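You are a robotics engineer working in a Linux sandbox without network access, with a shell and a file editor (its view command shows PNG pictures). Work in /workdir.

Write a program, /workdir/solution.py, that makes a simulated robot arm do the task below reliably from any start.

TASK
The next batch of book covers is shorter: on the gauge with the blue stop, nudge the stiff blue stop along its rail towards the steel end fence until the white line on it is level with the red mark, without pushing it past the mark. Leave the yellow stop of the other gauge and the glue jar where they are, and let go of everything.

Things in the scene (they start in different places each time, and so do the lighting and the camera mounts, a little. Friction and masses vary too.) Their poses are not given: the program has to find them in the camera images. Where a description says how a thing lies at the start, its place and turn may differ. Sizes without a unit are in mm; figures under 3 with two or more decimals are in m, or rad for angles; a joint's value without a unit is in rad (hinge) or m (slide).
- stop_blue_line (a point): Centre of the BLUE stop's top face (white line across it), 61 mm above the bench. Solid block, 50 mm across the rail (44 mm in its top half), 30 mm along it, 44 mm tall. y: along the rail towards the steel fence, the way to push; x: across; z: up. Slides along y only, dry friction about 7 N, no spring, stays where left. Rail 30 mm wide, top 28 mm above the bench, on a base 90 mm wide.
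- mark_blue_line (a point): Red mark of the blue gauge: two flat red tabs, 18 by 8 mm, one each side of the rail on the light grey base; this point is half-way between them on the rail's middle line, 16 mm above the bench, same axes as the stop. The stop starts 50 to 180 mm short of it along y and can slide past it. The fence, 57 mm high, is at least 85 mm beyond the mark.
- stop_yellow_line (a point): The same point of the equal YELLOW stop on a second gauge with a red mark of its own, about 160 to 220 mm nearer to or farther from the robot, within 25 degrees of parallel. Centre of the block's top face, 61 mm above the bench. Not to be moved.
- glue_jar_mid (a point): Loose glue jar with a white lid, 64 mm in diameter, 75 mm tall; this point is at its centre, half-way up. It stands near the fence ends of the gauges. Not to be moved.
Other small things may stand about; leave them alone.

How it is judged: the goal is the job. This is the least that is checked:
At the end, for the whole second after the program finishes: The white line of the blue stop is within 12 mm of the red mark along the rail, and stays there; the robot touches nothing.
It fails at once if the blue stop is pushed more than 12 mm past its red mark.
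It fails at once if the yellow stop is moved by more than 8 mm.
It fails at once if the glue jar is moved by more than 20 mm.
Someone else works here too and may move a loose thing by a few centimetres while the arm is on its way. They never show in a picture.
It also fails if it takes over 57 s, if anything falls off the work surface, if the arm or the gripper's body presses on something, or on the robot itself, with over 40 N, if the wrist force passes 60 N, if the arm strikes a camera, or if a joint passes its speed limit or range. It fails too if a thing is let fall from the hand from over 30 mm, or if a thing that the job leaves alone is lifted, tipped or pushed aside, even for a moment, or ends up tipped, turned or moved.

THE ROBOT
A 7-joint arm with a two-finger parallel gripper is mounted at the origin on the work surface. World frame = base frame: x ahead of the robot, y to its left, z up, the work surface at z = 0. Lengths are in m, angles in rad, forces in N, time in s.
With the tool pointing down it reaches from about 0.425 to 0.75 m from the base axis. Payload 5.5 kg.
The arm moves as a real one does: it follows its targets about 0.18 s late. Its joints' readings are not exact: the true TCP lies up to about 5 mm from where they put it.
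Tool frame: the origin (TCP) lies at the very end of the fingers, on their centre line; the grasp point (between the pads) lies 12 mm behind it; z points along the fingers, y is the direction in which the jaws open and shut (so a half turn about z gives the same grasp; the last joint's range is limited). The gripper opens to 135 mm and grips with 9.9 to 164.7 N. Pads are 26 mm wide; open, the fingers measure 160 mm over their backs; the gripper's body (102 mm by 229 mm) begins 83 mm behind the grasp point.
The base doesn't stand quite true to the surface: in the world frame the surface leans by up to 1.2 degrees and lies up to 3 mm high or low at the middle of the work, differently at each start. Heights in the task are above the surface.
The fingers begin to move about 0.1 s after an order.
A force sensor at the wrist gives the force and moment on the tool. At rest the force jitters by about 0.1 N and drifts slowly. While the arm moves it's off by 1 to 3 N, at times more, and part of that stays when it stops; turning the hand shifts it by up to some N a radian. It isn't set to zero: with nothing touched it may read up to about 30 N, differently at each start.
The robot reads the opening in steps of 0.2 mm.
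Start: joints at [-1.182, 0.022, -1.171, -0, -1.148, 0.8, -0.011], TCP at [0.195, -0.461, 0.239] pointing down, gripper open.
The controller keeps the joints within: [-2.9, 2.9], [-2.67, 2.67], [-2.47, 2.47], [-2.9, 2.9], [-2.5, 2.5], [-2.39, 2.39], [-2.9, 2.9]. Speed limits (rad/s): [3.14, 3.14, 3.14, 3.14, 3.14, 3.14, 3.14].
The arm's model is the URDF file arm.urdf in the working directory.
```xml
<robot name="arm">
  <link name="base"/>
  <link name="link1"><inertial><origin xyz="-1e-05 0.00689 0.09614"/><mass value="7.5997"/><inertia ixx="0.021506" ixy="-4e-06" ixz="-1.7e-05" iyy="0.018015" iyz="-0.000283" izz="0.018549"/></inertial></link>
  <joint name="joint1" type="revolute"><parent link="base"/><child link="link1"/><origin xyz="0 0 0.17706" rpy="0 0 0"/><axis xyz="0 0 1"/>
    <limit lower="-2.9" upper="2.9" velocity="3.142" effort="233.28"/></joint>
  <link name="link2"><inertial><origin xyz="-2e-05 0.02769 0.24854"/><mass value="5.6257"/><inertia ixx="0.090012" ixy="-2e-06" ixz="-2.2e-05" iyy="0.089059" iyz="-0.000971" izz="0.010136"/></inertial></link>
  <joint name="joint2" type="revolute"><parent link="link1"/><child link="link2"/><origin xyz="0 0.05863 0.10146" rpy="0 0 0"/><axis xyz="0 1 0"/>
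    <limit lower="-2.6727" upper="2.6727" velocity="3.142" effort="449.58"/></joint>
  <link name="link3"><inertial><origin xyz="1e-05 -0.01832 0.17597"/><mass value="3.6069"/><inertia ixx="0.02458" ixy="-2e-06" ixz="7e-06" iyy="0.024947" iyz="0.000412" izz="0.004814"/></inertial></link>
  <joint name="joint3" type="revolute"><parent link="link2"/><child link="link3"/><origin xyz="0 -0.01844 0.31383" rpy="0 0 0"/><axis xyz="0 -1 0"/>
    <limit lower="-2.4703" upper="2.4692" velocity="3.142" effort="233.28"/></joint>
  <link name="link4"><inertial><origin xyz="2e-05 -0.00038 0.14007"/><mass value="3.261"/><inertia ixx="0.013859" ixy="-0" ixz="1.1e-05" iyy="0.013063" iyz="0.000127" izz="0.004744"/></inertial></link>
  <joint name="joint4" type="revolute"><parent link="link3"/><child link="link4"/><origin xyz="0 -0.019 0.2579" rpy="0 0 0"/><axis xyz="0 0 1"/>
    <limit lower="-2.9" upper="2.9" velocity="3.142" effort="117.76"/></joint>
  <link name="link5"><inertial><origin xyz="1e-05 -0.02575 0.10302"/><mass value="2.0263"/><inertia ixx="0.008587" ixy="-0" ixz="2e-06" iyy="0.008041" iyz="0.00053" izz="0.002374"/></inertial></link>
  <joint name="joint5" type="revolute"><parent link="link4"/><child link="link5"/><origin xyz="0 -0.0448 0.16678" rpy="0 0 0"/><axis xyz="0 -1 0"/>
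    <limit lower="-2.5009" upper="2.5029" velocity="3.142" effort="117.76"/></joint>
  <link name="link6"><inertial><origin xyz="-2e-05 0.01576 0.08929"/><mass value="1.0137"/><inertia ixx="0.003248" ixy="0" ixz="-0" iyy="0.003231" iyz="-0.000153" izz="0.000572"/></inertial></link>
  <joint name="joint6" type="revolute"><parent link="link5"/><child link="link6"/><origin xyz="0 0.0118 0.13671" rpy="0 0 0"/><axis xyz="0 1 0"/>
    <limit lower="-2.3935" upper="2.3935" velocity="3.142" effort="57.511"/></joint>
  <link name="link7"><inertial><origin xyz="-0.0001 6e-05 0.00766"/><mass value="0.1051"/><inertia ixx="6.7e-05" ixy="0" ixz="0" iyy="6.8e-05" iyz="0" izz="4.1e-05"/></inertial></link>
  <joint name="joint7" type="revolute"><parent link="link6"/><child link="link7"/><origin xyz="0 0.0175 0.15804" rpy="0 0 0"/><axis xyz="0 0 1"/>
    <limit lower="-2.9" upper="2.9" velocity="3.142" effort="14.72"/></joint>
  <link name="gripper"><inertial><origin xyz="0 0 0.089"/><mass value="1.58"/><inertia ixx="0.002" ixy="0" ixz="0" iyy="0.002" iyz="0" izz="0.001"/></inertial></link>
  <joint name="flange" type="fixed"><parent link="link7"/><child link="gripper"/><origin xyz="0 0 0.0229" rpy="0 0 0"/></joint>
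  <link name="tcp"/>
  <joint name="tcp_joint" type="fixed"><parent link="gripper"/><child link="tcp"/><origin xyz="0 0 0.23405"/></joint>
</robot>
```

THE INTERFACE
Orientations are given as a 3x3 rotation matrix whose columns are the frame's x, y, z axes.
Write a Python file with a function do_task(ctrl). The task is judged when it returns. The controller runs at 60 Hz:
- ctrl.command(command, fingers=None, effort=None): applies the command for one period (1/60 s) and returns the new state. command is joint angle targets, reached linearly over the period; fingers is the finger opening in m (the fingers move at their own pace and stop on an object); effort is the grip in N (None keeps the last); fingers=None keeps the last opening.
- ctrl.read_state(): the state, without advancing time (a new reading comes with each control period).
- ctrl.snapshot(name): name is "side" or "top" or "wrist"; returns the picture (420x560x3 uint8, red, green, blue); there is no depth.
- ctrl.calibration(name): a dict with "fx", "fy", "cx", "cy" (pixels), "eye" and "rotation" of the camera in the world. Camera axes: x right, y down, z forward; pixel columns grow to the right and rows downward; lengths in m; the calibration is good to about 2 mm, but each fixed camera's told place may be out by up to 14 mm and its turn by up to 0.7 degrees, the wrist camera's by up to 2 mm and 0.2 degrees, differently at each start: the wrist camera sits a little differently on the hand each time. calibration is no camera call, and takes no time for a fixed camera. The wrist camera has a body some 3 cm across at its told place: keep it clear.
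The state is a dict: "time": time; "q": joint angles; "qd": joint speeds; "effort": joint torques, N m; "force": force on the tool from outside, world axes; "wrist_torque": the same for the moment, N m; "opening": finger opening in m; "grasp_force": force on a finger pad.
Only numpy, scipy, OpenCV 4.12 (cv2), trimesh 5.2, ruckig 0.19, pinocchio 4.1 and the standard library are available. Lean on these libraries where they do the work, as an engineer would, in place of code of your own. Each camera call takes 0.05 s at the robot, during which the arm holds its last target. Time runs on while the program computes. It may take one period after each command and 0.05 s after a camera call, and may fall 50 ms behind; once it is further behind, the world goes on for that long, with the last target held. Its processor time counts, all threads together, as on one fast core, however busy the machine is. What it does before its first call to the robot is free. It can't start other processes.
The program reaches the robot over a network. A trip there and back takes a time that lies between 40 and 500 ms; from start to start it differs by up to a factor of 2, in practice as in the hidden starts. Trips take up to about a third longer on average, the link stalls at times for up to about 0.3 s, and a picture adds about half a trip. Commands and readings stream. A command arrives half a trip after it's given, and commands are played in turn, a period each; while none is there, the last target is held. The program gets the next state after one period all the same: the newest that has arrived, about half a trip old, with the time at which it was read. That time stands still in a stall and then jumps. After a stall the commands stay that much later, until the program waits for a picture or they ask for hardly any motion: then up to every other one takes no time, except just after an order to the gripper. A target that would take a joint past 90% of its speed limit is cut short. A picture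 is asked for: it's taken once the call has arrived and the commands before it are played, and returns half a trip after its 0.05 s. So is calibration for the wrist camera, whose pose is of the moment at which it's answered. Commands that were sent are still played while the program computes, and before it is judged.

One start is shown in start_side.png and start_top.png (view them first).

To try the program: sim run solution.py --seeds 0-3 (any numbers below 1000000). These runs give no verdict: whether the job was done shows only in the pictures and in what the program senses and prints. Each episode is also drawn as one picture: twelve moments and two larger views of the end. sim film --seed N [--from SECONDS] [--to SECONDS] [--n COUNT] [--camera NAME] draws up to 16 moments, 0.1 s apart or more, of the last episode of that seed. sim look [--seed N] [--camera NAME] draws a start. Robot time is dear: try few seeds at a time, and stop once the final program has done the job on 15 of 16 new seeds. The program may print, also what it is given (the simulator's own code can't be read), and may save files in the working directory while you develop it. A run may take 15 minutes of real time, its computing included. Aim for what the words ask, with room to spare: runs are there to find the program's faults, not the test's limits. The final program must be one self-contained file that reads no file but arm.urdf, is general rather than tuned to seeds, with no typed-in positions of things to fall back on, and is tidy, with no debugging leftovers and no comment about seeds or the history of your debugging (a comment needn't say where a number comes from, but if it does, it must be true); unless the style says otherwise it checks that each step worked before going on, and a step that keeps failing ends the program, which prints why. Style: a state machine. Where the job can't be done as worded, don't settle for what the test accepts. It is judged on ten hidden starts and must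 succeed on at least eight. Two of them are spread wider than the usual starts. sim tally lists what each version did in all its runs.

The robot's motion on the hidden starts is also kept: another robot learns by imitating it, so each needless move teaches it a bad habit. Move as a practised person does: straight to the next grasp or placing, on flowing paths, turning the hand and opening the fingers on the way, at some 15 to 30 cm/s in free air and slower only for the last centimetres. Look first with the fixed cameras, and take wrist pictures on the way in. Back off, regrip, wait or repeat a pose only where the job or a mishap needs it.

View /workdir/start_side.png

View /workdir/start_top.png

```bash
cd /workdir; ls -la; sim --help; cat arm.urdf | head -50; nproc
```

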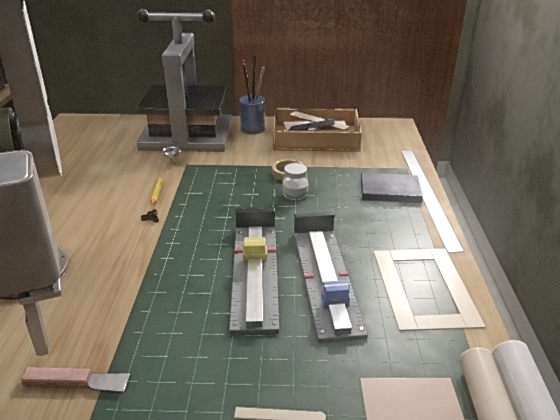

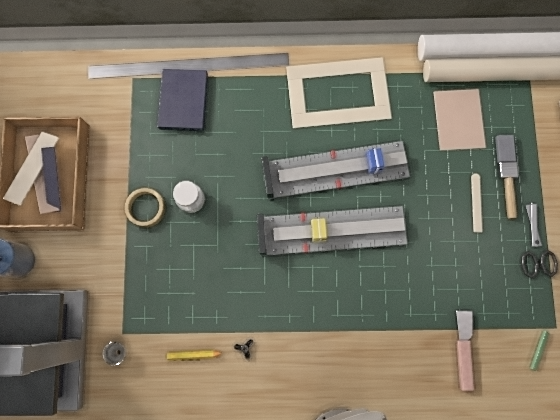

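```text
total 640
drwxr-xr-x  3 agent agent   4096 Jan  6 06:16 .
drwxr-xr-x 23 root  root    4096 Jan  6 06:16 ..
-rw-r--r--  1 agent agent   3487 Jan  1  1970 arm.urdf
drwxr-xr-x  2 agent agent   4096 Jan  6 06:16 pics
-rw-r--r--  1 agent agent 327001 Jan  1  1970 start_side.png
-rw-r--r--  1 agent agent 309971 Jan  1  1970 start_top.png
usage: sim [-h] {run,look,film,tally} ...

positional arguments:
  {run,look,film,tally}

options:
  -h, --help            show this help message and exit
<robot name="arm">
  <link name="base"/>
  <link name="link1"><inertial><origin xyz="-1e-05 0.00689 0.09614"/><mass value="7.5997"/><inertia ixx="0.021506" ixy="-4e-06" ixz="-1.7e-05" iyy="0.018015" iyz="-0.000283" izz="0.018549"/></inertial></link>
  <joint name="joint1" type="revolute"><parent link="base"/><child link="link1"/><origin xyz="0 0 0.17706" rpy="0 0 0"/><axis xyz="0 0 1"/>
    <limit lower="-2.9" upper="2.9" velocity="3.142" effort="233.28"/></joint>
  <link name="link2"><inertial><origin xyz="-2e-05 0.02769 0.24854"/><mass value="5.6257"/><inertia ixx="0.090012" ixy="-2e-06" ixz="-2.2e-05" iyy="0.089059" iyz="-0.000971" izz="0.010136"/></inertial></link>
  <joint name="joint2" type="revolute"><parent link="link1"/><child link="link2"/><origin xyz="0 0.05863 0.10146" rpy="0 0 0"/><axis xyz="0 1 0"/>
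    <limit lower="-2.6727" upper="2.6727" velocity="3.142" effort="449.58"/></joint>
  <link name="link3"><inertial><origin xyz="1e-05 -0.01832 0.17597"/><mass value="3.6069"/><inertia ixx="0.02458" ixy="-2e-06" ixz="7e-06" iyy="0.024947" iyz="0.000412" izz="0.004814"/></inertial></link>
  <joint name="joint3" type="revolute"><parent link="link2"/><child link="link3"/><origin xyz="0 -0.01844 0.31383" rpy="0 0 0"/><axis xyz="0 -1 0"/>
    <limit lower="-2.4703" upper="2.4692" velocity="3.142" effort="233.28"/></joint>
  <link name="link4"><inertial><origin xyz="2e-05 -0.00038 0.14007"/><mass value="3.261"/><inertia ixx="0.013859" ixy="-0" ixz="1.1e-05" iyy="0.013063" iyz="0.000127" izz="0.004744"/></inertial></link>
  <joint name="joint4" type="revolute"><parent link="link3"/><child link="link4"/><origin xyz="0 -0.019 0.2579" rpy="0 0 0"/><axis xyz="0 0 1"/>
    <limit lower="-2.9" upper="2.9" velocity="3.142" effort="117.76"/></joint>
  <link name="link5"><inertial><origin xyz="1e-05 -0.02575 0.10302"/><mass value="2.0263"/><inertia ixx="0.008587" ixy="-0" ixz="2e-06" iyy="0.008041" iyz="0.00053" izz="0.002374"/></inertial></link>
  <joint name="joint5" type="revolute"><parent link="link4"/><child link="link5"/><origin xyz="0 -0.0448 0.16678" rpy="0 0 0"/><axis xyz="0 -1 0"/>
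    <limit lower="-2.5009" upper="2.5029" velocity="3.142" effort="117.76"/></joint>
  <link name="link6"><inertial><origin xyz="-2e-05 0.01576 0.08929"/><mass value="1.0137"/><inertia ixx="0.003248" ixy="0" ixz="-0" iyy="0.003231" iyz="-0.000153" izz="0.000572"/></inertial></link>
  <joint name="joint6" type="revolute"><parent link="link5"/><child link="link6"/><origin xyz="0 0.0118 0.13671" rpy="0 0 0"/><axis xyz="0 1 0"/>
    <limit lower="-2.3935" upper="2.3935" velocity="3.142" effort="57.511"/></joint>
  <link name="link7"><inertial><origin xyz="-0.0001 6e-05 0.00766"/><mass value="0.1051"/><inertia ixx="6.7e-05" ixy="0" ixz="0" iyy="6.8e-05" iyz="0" izz="4.1e-05"/></inertial></link>
  <joint name="joint7" type="revolute"><parent link="link6"/><child link="link7"/><origin xyz="0 0.0175 0.15804" rpy="0 0 0"/><axis xyz="0 0 1"/>
    <limit lower="-2.9" upper="2.9" velocity="3.142" effort="14.72"/></joint>
  <link name="gripper"><inertial><origin xyz="0 0 0.089"/><mass value="1.58"/><inertia ixx="0.002" ixy="0" ixz="0" iyy="0.002" iyz="0" izz="0.001"/></inertial></link>
  <joint name="flange" type="fixed"><parent link="link7"/><child link="gripper"/><origin xyz="0 0 0.0229" rpy="0 0 0"/></joint>
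  <link name="tcp"/>
  <joint name="tcp_joint" type="fixed"><parent link="gripper"/><child link="tcp"/><origin xyz="0 0 0.23405"/></joint>
</robot>4
```

```bash
cd /workdir; for c in run look film tally; do sim $c --help; done; ls pics; for s in 1 2 3 4 5 6; do sim look --seed $s --camera top; done; sim look --seed 1 --camera wrist; ls pics
```

```text
usage: sim run [-h] [--seeds SEEDS] [--film] program

positional arguments:
  program

options:
  -h, --help     show this help message and exit
  --seeds SEEDS
  --film
usage: sim look [-h] [--seed SEED] [--camera CAMERA]

options:
  -h, --help       show this help message and exit
  --seed SEED
  --camera CAMERA
usage: sim film [-h] [--seed SEED] [--from START] [--to STOP] [--n N]
                [--camera CAMERA]

options:
  -h, --help       show this help message and exit
  --seed SEED
  --from START
  --to STOP
  --n N
  --camera CAMERA
usage: sim tally [-h] [program]

positional arguments:
  program

options:
  -h, --help  show this help message and exit
picture: /workdir/pics/look_1.png
picture: /workdir/pics/look_2.png
picture: /workdir/pics/look_3.png
picture: /workdir/pics/look_4.png
picture: /workdir/pics/look_5.png
picture: /workdir/pics/look_6.png
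picture: /workdir/pics/look_7.png
look_1.png
look_2.png
look_3.png
look_4.png
look_5.png
look_6.png
look_7.png
```

```bash
cd /workdir; python3 -c "
import cv2,numpy as np
I=[cv2.imread(f'pics/look_{i}.png') for i in range(1,8)]
print([i.shape for i in I])
cv2.imwrite('m.png',np.vstack([np.hstack(I[0:3]),np.hstack(I[3:6])]))"
```

View /workdir/m.png

View /workdir/pics/look_7.png

```text
[(420, 560, 3), (420, 560, 3), (420, 560, 3), (420, 560, 3), (420, 560, 3), (420, 560, 3), (420, 560, 3)]
```

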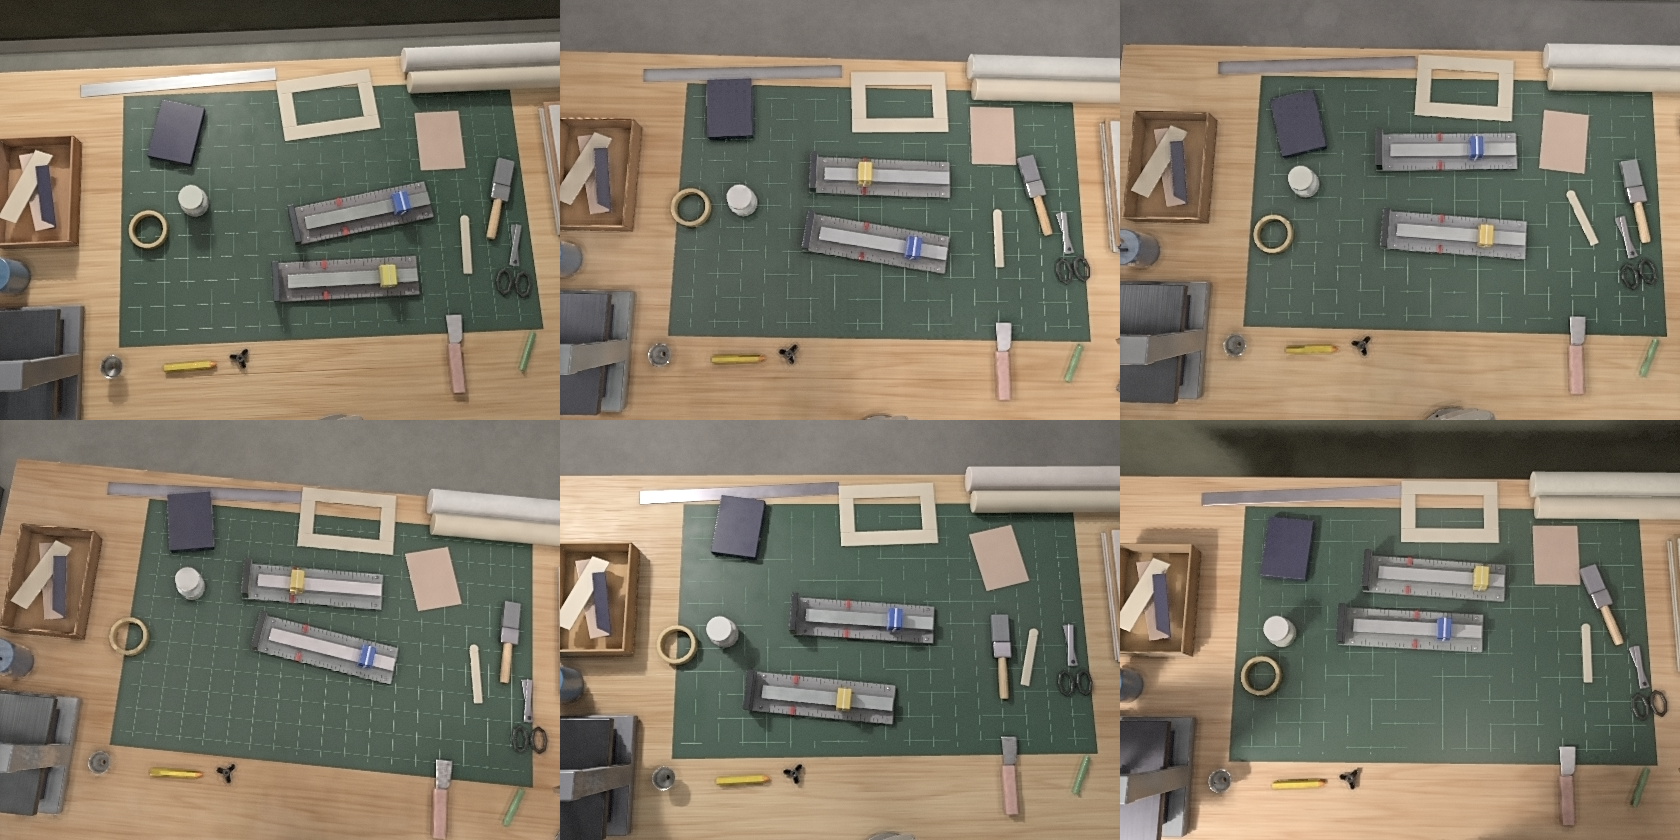

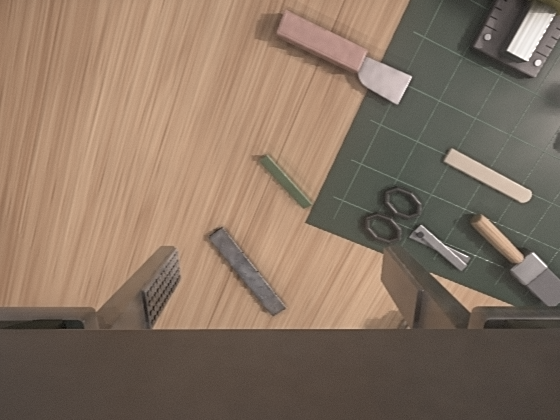

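```bash
cd /workdir; mkdir -p data; cat > probe.py <<'E'
import numpy as np, pickle, time, os
def do_task(ctrl):
    d={}
    s=ctrl.read_state(); d['s']=s
    for n in ('top','side','wrist'):
        d[n]=ctrl.snapshot(n); d['c'+n]=ctrl.calibration(n); print(n,ctrl.read_state()['time'],d['c'+n])
    print(s)
    pickle.dump(d,open(f'data/p{time.time_ns()}.pkl','wb'))
E
sim run probe.py --seeds 0-3; ls data pics
```

```text
seed 0: ran (2.03 s)
  peaks (forces smoothed over 0.04 s; joint_speed as a share of its limit): {'wrist_N': 0.03, 'joint_speed': 0.0}
  printed:
    top 0.15 {'fx': 518.7230215687514, 'fy': 518.7230215687514, 'cx': 278.696942161565, 'cy': 213.35871198377117, 'eye': array([0.31992198, 0.09290524, 1.21114746]), 'rotation': array([[-0.01298057, -0.98220349,  0.18737078],
           [-0.99986551,  0.0146283 ,  0.00741388],
           [-0.01002285, -0.18724935, -0.98226128]])}
    side 0.3667 {'fx': 541.5128330095589, 'fy': 541.5128330095589, 'cx': 280.4334146868657, 'cy': 212.3399629128664, 'eye': array([ 0.55927049, -0.86430772,  0.67252252]), 'rotation': array([[ 0.99952678,  0.01799815, -0.02494567],
           [ 0.03067818, -0.52390269,  0.85122548],
           [ 0.00225138, -0.85158795, -0.52420692]])}
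    wrist 0.6833 {'fx': 318.07750253861883, 'fy': 318.07750253861883, 'cx': 278.0396092283371, 'cy': 212.51318254351207, 'eye': array([ 0.15453372, -0.37372272,  0.43176748]), 'rotation': array([[ 0.92103532,  0.37188634,  0.11573458],
           [ 0.38947755, -0.87860001, -0.2763499 ],
           [-0.00108635,  0.29960404, -0.95406302]])}
    {'time': 0.0, 'q': array([-1.18240203e+00,  2.29742835e-02, -1.17156438e+00,  7.53194175e-05,
           -1.14815272e+00,  8.00191094e-01, -1.13912358e-02]), 'qd': array([-0.00359941, -0.0014652 , -0.00306194, -0.00045495,  0.00171723,
            0.0057897 ,  0.00041042]), 'effort': array([-2.19380938e-01, -5.21580994e+01,  3.96080465e+01, -2.19250875e+00,
            4.13219328e+00, -4.28621912e-02,  1.08613065e-02]), 'force': array([  3.8540975 ,   7.44384789, -12.47075866]), 'wrist_torque': array([ 0.26156403, -0.25307607, -0.07335204]), 'grasp_force': 0.0, 'opening': 0.1352}
seed 1: ran (1.91 s)
  peaks (forces smoothed over 0.04 s; joint_speed as a share of its limit): {'wrist_N': 0.04, 'joint_speed': 0.0}
  printed:
    top 0.125 {'fx': 518.7230215687514, 'fy': 518.7230215687514, 'cx': 278.696942161565, 'cy': 213.35871198377117, 'eye': array([0.31239725, 0.1213234 , 1.22682473]), 'rotation': array([[-0.04169273, -0.98275283,  0.1801627 ],
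           [-0.99905143,  0.04327425,  0.00485515],
           [-0.01256782, -0.17978938, -0.98362484]])}
    side 0.3083 {'fx': 541.5128330095589, 'fy': 541.5128330095589, 'cx': 280.4334146868657, 'cy': 212.3399629128664, 'eye': array([ 0.5703634 , -0.84249972,  0.69634308]), 'rotation': array([[ 0.99902056, -0.03165701, -0.03091531],
           [ 0.00841259, -0.55004533,  0.83509243],
           [-0.04344135, -0.83453459, -0.54924027]])}
    wrist 0.5667 {'fx': 318.07750253861883, 'fy': 318.07750253861883, 'cx': 278.0396092283371, 'cy': 212.51318254351207, 'eye': array([ 0.15452749, -0.37372767,  0.43176899]), 'rotation': array([[ 0.92104087,  0.37187493,  0.11572703],
           [ 0.38946439, -0.87860189, -0.27636247],
           [-0.00109428,  0.29961269, -0.95406029]])}
    {'time': 0.0, 'q': array([-1.18240737e+00,  2.29803225e-02, -1.17156707e+00,  6.12106345e-05,
           -1.14814813e+00,  8.00203954e-01, -1.14021680e-02]), 'qd': array([-0.00340505, -0.00020272,  0.00415637,  0.00319471,  0.00189044,
            0.00264858,  0.00143443]), 'effort': array([ 6.24105948e-01, -4.02028862e+01,  4.71228370e+01, -1.49073423e+00,
            4.09480696e+00, -1.15531916e-02,  1.02932218e-02]), 'force': array([ 1.11853339, -7.07057562, -3.21505599]), 'wrist_torque': array([-0.08299437, -0.02456267, -0.00183125]), 'grasp_force': 0.0, 'opening': 0.1352}
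seed 2: ran (2.07 s)
  peaks (forces smoothed over 0.04 s; joint_speed as a share of its limit): {'wrist_N': 0.06, 'joint_speed': 0.0}
  printed:
    top 0.1583 {'fx': 518.7230215687514, 'fy': 518.7230215687514, 'cx': 278.696942161565, 'cy': 213.35871198377117, 'eye': array([0.30619521, 0.11594702, 1.23630355]), 'rotation': array([[ 0.01298901, -0.97998199,  0.198662  ],
           [-0.99984541, -0.01508381, -0.00903478],
           [ 0.01185051, -0.19851394, -0.98002642]])}
    side 0.3833 {'fx': 541.5128330095589, 'fy': 541.5128330095589, 'cx': 280.4334146868657, 'cy': 212.3399629128664, 'eye': array([ 0.55481557, -0.84428595,  0.70553838]), 'rotation': array([[ 0.99961098,  0.02745211, -0.00492584],
           [ 0.019336  , -0.55483882,  0.83173313],
           [ 0.02009979, -0.83150482, -0.5551538 ]])}
    wrist 0.7167 {'fx': 318.07750253861883, 'fy': 318.07750253861883, 'cx': 278.0396092283371, 'cy': 212.51318254351207, 'eye': array([ 0.15453435, -0.3737224 ,  0.43176758]), 'rotation': array([[ 0.92103398,  0.37188889,  0.115737  ],
           [ 0.38948071, -0.87859915, -0.27634818],
           [-0.00108438,  0.29960339, -0.95406322]])}
    {'time': 0.0, 'q': array([-1.18238640e+00,  2.29794160e-02, -1.17156848e+00,  7.64979163e-05,
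           -1.14815755e+00,  8.00210570e-01, -1.13988020e-02]), 'qd': array([ 0.00223696,  0.00126207,  0.00226576, -0.00257714,  0.00156767,
            0.00087719,  0.00050675]), 'effort': array([-4.17944545e-01, -3.98943148e+01,  3.95892399e+01, -1.74564221e+00,
            5.84251909e+00, -4.54475081e-02, -1.80390587e-03]), 'force': array([ -0.28783662,  -2.71559238, -10.6951855 ]), 'wrist_torque': array([-0.02427646,  0.16155713, -0.04251958]), 'grasp_force': 0.0, 'opening': 0.1352}
seed 3: ran (1.85 s)
  peaks (forces smoothed over 0.04 s; joint_speed as a share of its limit): {'wrist_N': 0.04, 'joint_speed': 0.0}
  printed:
    top 0.125 {'fx': 518.7230215687514, 'fy': 518.7230215687514, 'cx': 278.696942161565, 'cy': 213.35871198377117, 'eye': array([0.2981613 , 0.10970882, 1.23012192]), 'rotation': array([[ 0.02351256, -0.98308023,  0.18166017],
           [-0.99969805, -0.02182302,  0.01129406],
           [-0.00713859, -0.18187087, -0.98329651]])}
    side 0.2833 {'fx': 541.5128330095589, 'fy': 541.5128330095589, 'cx': 280.4334146868657, 'cy': 212.3399629128664, 'eye': array([ 0.52488574, -0.82915771,  0.67754562]), 'rotation': array([[ 9.99336825e-01,  3.64031274e-02, -8.49861104e-04],
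           [ 2.04871047e-02, -5.42809677e-01,  8.39605820e-01],
           [ 3.01029648e-02, -8.39066426e-01, -5.43195494e-01]])}
    wrist 0.5167 {'fx': 318.07750253861883, 'fy': 318.07750253861883, 'cx': 278.0396092283371, 'cy': 212.51318254351207, 'eye': array([ 0.15454017, -0.37372476,  0.43176747]), 'rotation': array([[ 0.92103112,  0.37189236,  0.11574868],
           [ 0.38948751, -0.87859293, -0.27635835],
           [-0.00107958,  0.29961731, -0.95405886]])}
    {'time': 0.0, 'q': array([-1.18238630e+00,  2.29809363e-02, -1.17156952e+00,  8.18316698e-05,
           -1.14813626e+00,  8.00198136e-01, -1.13969960e-02]), 'qd': array([ 0.00018391,  0.00193807, -0.00085316, -0.00186052,  0.00039854,
           -0.00158194, -0.00016983]), 'effort': array([-8.17877777e-01, -5.28677771e+01,  4.71551169e+01, -2.43046457e+00,
            4.01773889e+00,  3.39485835e-02,  1.34559231e-02]), 'force': array([ 3.5056748 , -0.02423945,  0.30757326]), 'wrist_torque': array([-0.00159982, -0.04942644, -0.03687177]), 'grasp_force': 0.0, 'opening': 0.1352}
4 run
data:
p1799216290415285195.pkl
p1799216290969877149.pkl
p1799216291456160645.pkl
p1799216292835019601.pkl

pics:
look_1.png
look_2.png
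look_3.png
look_4.png
look_5.png
look_6.png
look_7.png
```

```bash
cd /workdir; cat > kin.py <<'E'
import pinocchio as pin, numpy as np, pickle, glob, cv2
np.set_printoptions(precision=4,suppress=True)
m=pin.buildModelFromUrdf('arm.urdf'); d=m.createData(); f=m.getFrameId('tcp')
ims=[]
for p in sorted(glob.glob('data/p*.pkl')):
    D=pickle.load(open(p,'rb'))
    pin.framesForwardKinematics(m,d,D['s']['q']); T=d.oMf[f]
    print(T.translation,'\n',T.rotation); c=D['cwrist']
    print(T.rotation.T@(c['eye']-T.translation),'\n',T.rotation.T@c['rotation'])
    ims.append(np.vstack([cv2.resize(D['top'][110:330,220:460],None,fx=3,fy=3,interpolation=cv2.INTER_CUBIC),cv2.resize(D['side'][160:380,180:420],None,fx=3,fy=3,interpolation=cv2.INTER_CUBIC)]))
cv2.imwrite('m.png',np.hstack(ims[:3])[...,::-1])
E
python3 kin.py
```

View /workdir/m.png

```text
[ 0.1945 -0.4602  0.238 ] 
 [[-0.3892  0.9211 -0.0004]
 [ 0.9211  0.3892  0.0012]
 [ 0.0013  0.0001 -1.    ]]
[ 0.0955 -0.0031 -0.1937] 
 [[ 0.0002 -0.9537 -0.3009]
 [ 1.      0.0006 -0.001 ]
 [ 0.0012 -0.3009  0.9537]]
[ 0.1945 -0.4602  0.238 ] 
 [[-0.3893  0.9211 -0.0004]
 [ 0.9211  0.3893  0.0013]
 [ 0.0013  0.0001 -1.    ]]
[ 0.0955 -0.0031 -0.1937] 
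 [[ 0.0002 -0.9537 -0.3009]
 [ 1.      0.0006 -0.001 ]
 [ 0.0012 -0.3009  0.9537]]
[ 0.1945 -0.4602  0.238 ] 
 [[-0.3893  0.9211 -0.0004]
 [ 0.9211  0.3893  0.0012]
 [ 0.0013  0.0001 -1.    ]]
[ 0.0955 -0.0031 -0.1937] 
 [[ 0.0002 -0.9537 -0.3008]
 [ 1.      0.0006 -0.001 ]
 [ 0.0012 -0.3008  0.9537]]
[ 0.1945 -0.4602  0.238 ] 
 [[-0.3892  0.9211 -0.0004]
 [ 0.9211  0.3892  0.0012]
 [ 0.0013  0.0001 -1.    ]]
[ 0.0955 -0.0031 -0.1937] 
 [[ 0.0002 -0.9537 -0.3008]
 [ 1.      0.0006 -0.001 ]
 [ 0.0012 -0.3008  0.9537]]
```

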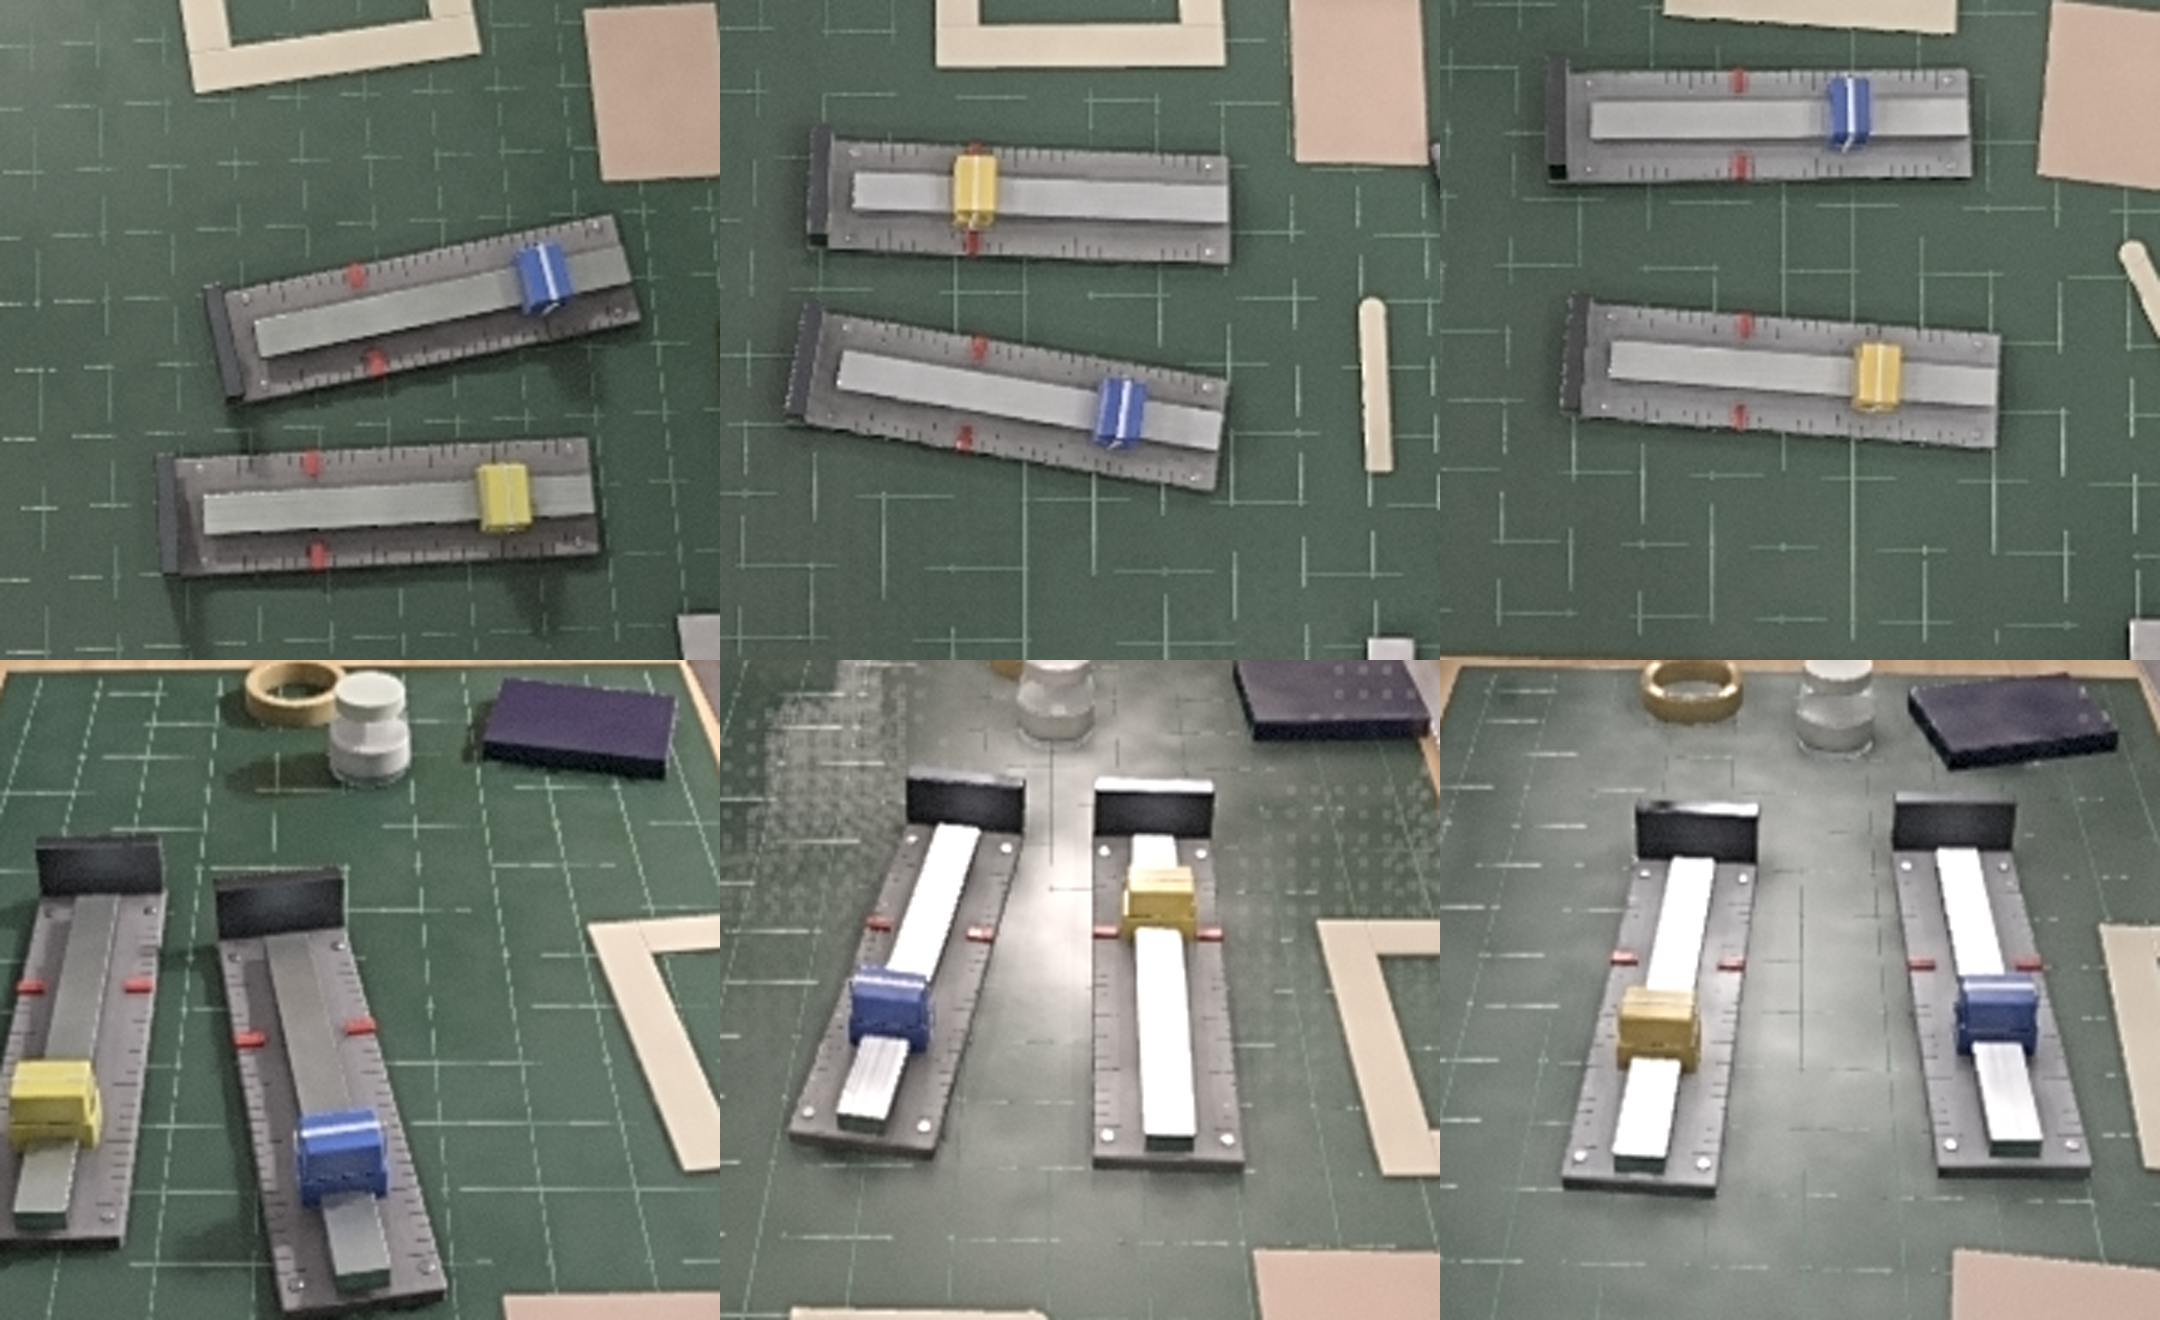

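```bash
cd /workdir; cat > t1.py <<'E'
import numpy as np, pickle, glob, cv2
np.set_printoptions(precision=4,suppress=True)
def back(c,uv,z):
    d=c['rotation']@np.array([(uv[0]-c['cx'])/c['fx'],(uv[1]-c['cy'])/c['fy'],1]); return c['eye']+d*(z-c['eye'][2])/d[2]
out=[]
for p in sorted(glob.glob('data/p*.pkl')):
    D=pickle.load(open(p,'rb')); row=[]
    for n in('top','side'):
        r,g,b=cv2.split(D[n].astype(np.float32))
        red=(r-g-abs(g-b))/(r+20); blue=(b-np.maximum(r,g))/(b+20)
        row.append(np.clip(np.dstack([blue,0*r,red])*500,0,255).astype(np.uint8))
        for nm,m,z in(('red',red,.016),('blue',blue,.055)):
            k,l,st,ce=cv2.connectedComponentsWithStats((m>.2).astype(np.uint8))
            print(n,nm,[(st[i,4],round(float(m[l==i].max()),2),back(D['c'+n],ce[i],z)[:2].round(3).tolist()) for i in range(1,k) if st[i,4]>8 and back(D['c'+n],ce[i],z)[0]>.3 and abs(back(D['c'+n],ce[i],z)[1])<.4])
    out.append(np.vstack(row))
cv2.imwrite('m.png',np.hstack(out))
E
python3 t1.py | sed 's/np.int32//g'
```

View /workdir/m.png

```text
top red [((33), 0.36, [0.555, -0.016]), ((52), 0.37, [0.487, -0.027]), ((37), 0.37, [0.408, 0.028]), ((56), 0.38, [0.339, 0.028])]
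top blue [((157), 0.34, [0.54, -0.146]), ((93), 0.31, [0.544, -0.166])]
side red [((53), 0.52, [0.353, -0.003]), ((42), 0.44, [0.424, -0.004]), ((47), 0.46, [0.57, -0.052]), ((68), 0.5, [0.501, -0.061])]
side blue [((32), 0.28, [0.699, 0.22]), ((99), 0.32, [0.556, -0.175]), ((594), 0.39, [0.558, -0.21])]
top red [((27), 0.37, [0.612, 0.045]), ((28), 0.34, [0.524, 0.039]), ((30), 0.35, [0.453, 0.05])]
top blue [((228), 0.36, [0.468, -0.068])]
side red [((17), 0.34, [0.452, 0.05]), ((9), 0.24, [0.607, 0.045]), ((10), 0.3, [0.523, 0.038]), ((11), 0.29, [0.681, 0.045])]
side blue [((25), 0.32, [0.748, 0.266]), ((418), 0.36, [0.472, -0.089])]
top red [((24), 0.33, [0.715, 0.029]), ((29), 0.38, [0.643, 0.027]), ((24), 0.33, [0.513, 0.022]), ((22), 0.31, [0.442, 0.026])]
top blue [((110), 0.34, [0.679, -0.047]), ((83), 0.29, [0.679, -0.065])]
side red [((10), 0.27, [0.45, 0.014]), ((11), 0.3, [0.647, 0.021]), ((16), 0.32, [0.717, 0.027])]
side blue [((403), 0.38, [0.68, -0.079])]
top red [((25), 0.36, [0.734, 0.058]), ((31), 0.35, [0.665, 0.072]), ((34), 0.36, [0.623, 0.135]), ((35), 0.38, [0.552, 0.148])]
top blue [((115), 0.34, [0.557, -0.005]), ((117), 0.32, [0.554, -0.022])]
side red [((11), 0.39, [0.538, 0.143]), ((15), 0.33, [0.609, 0.13]), ((23), 0.37, [0.651, 0.068]), ((32), 0.41, [0.721, 0.055])]
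side blue [((336), 0.38, [0.547, -0.044])]
```

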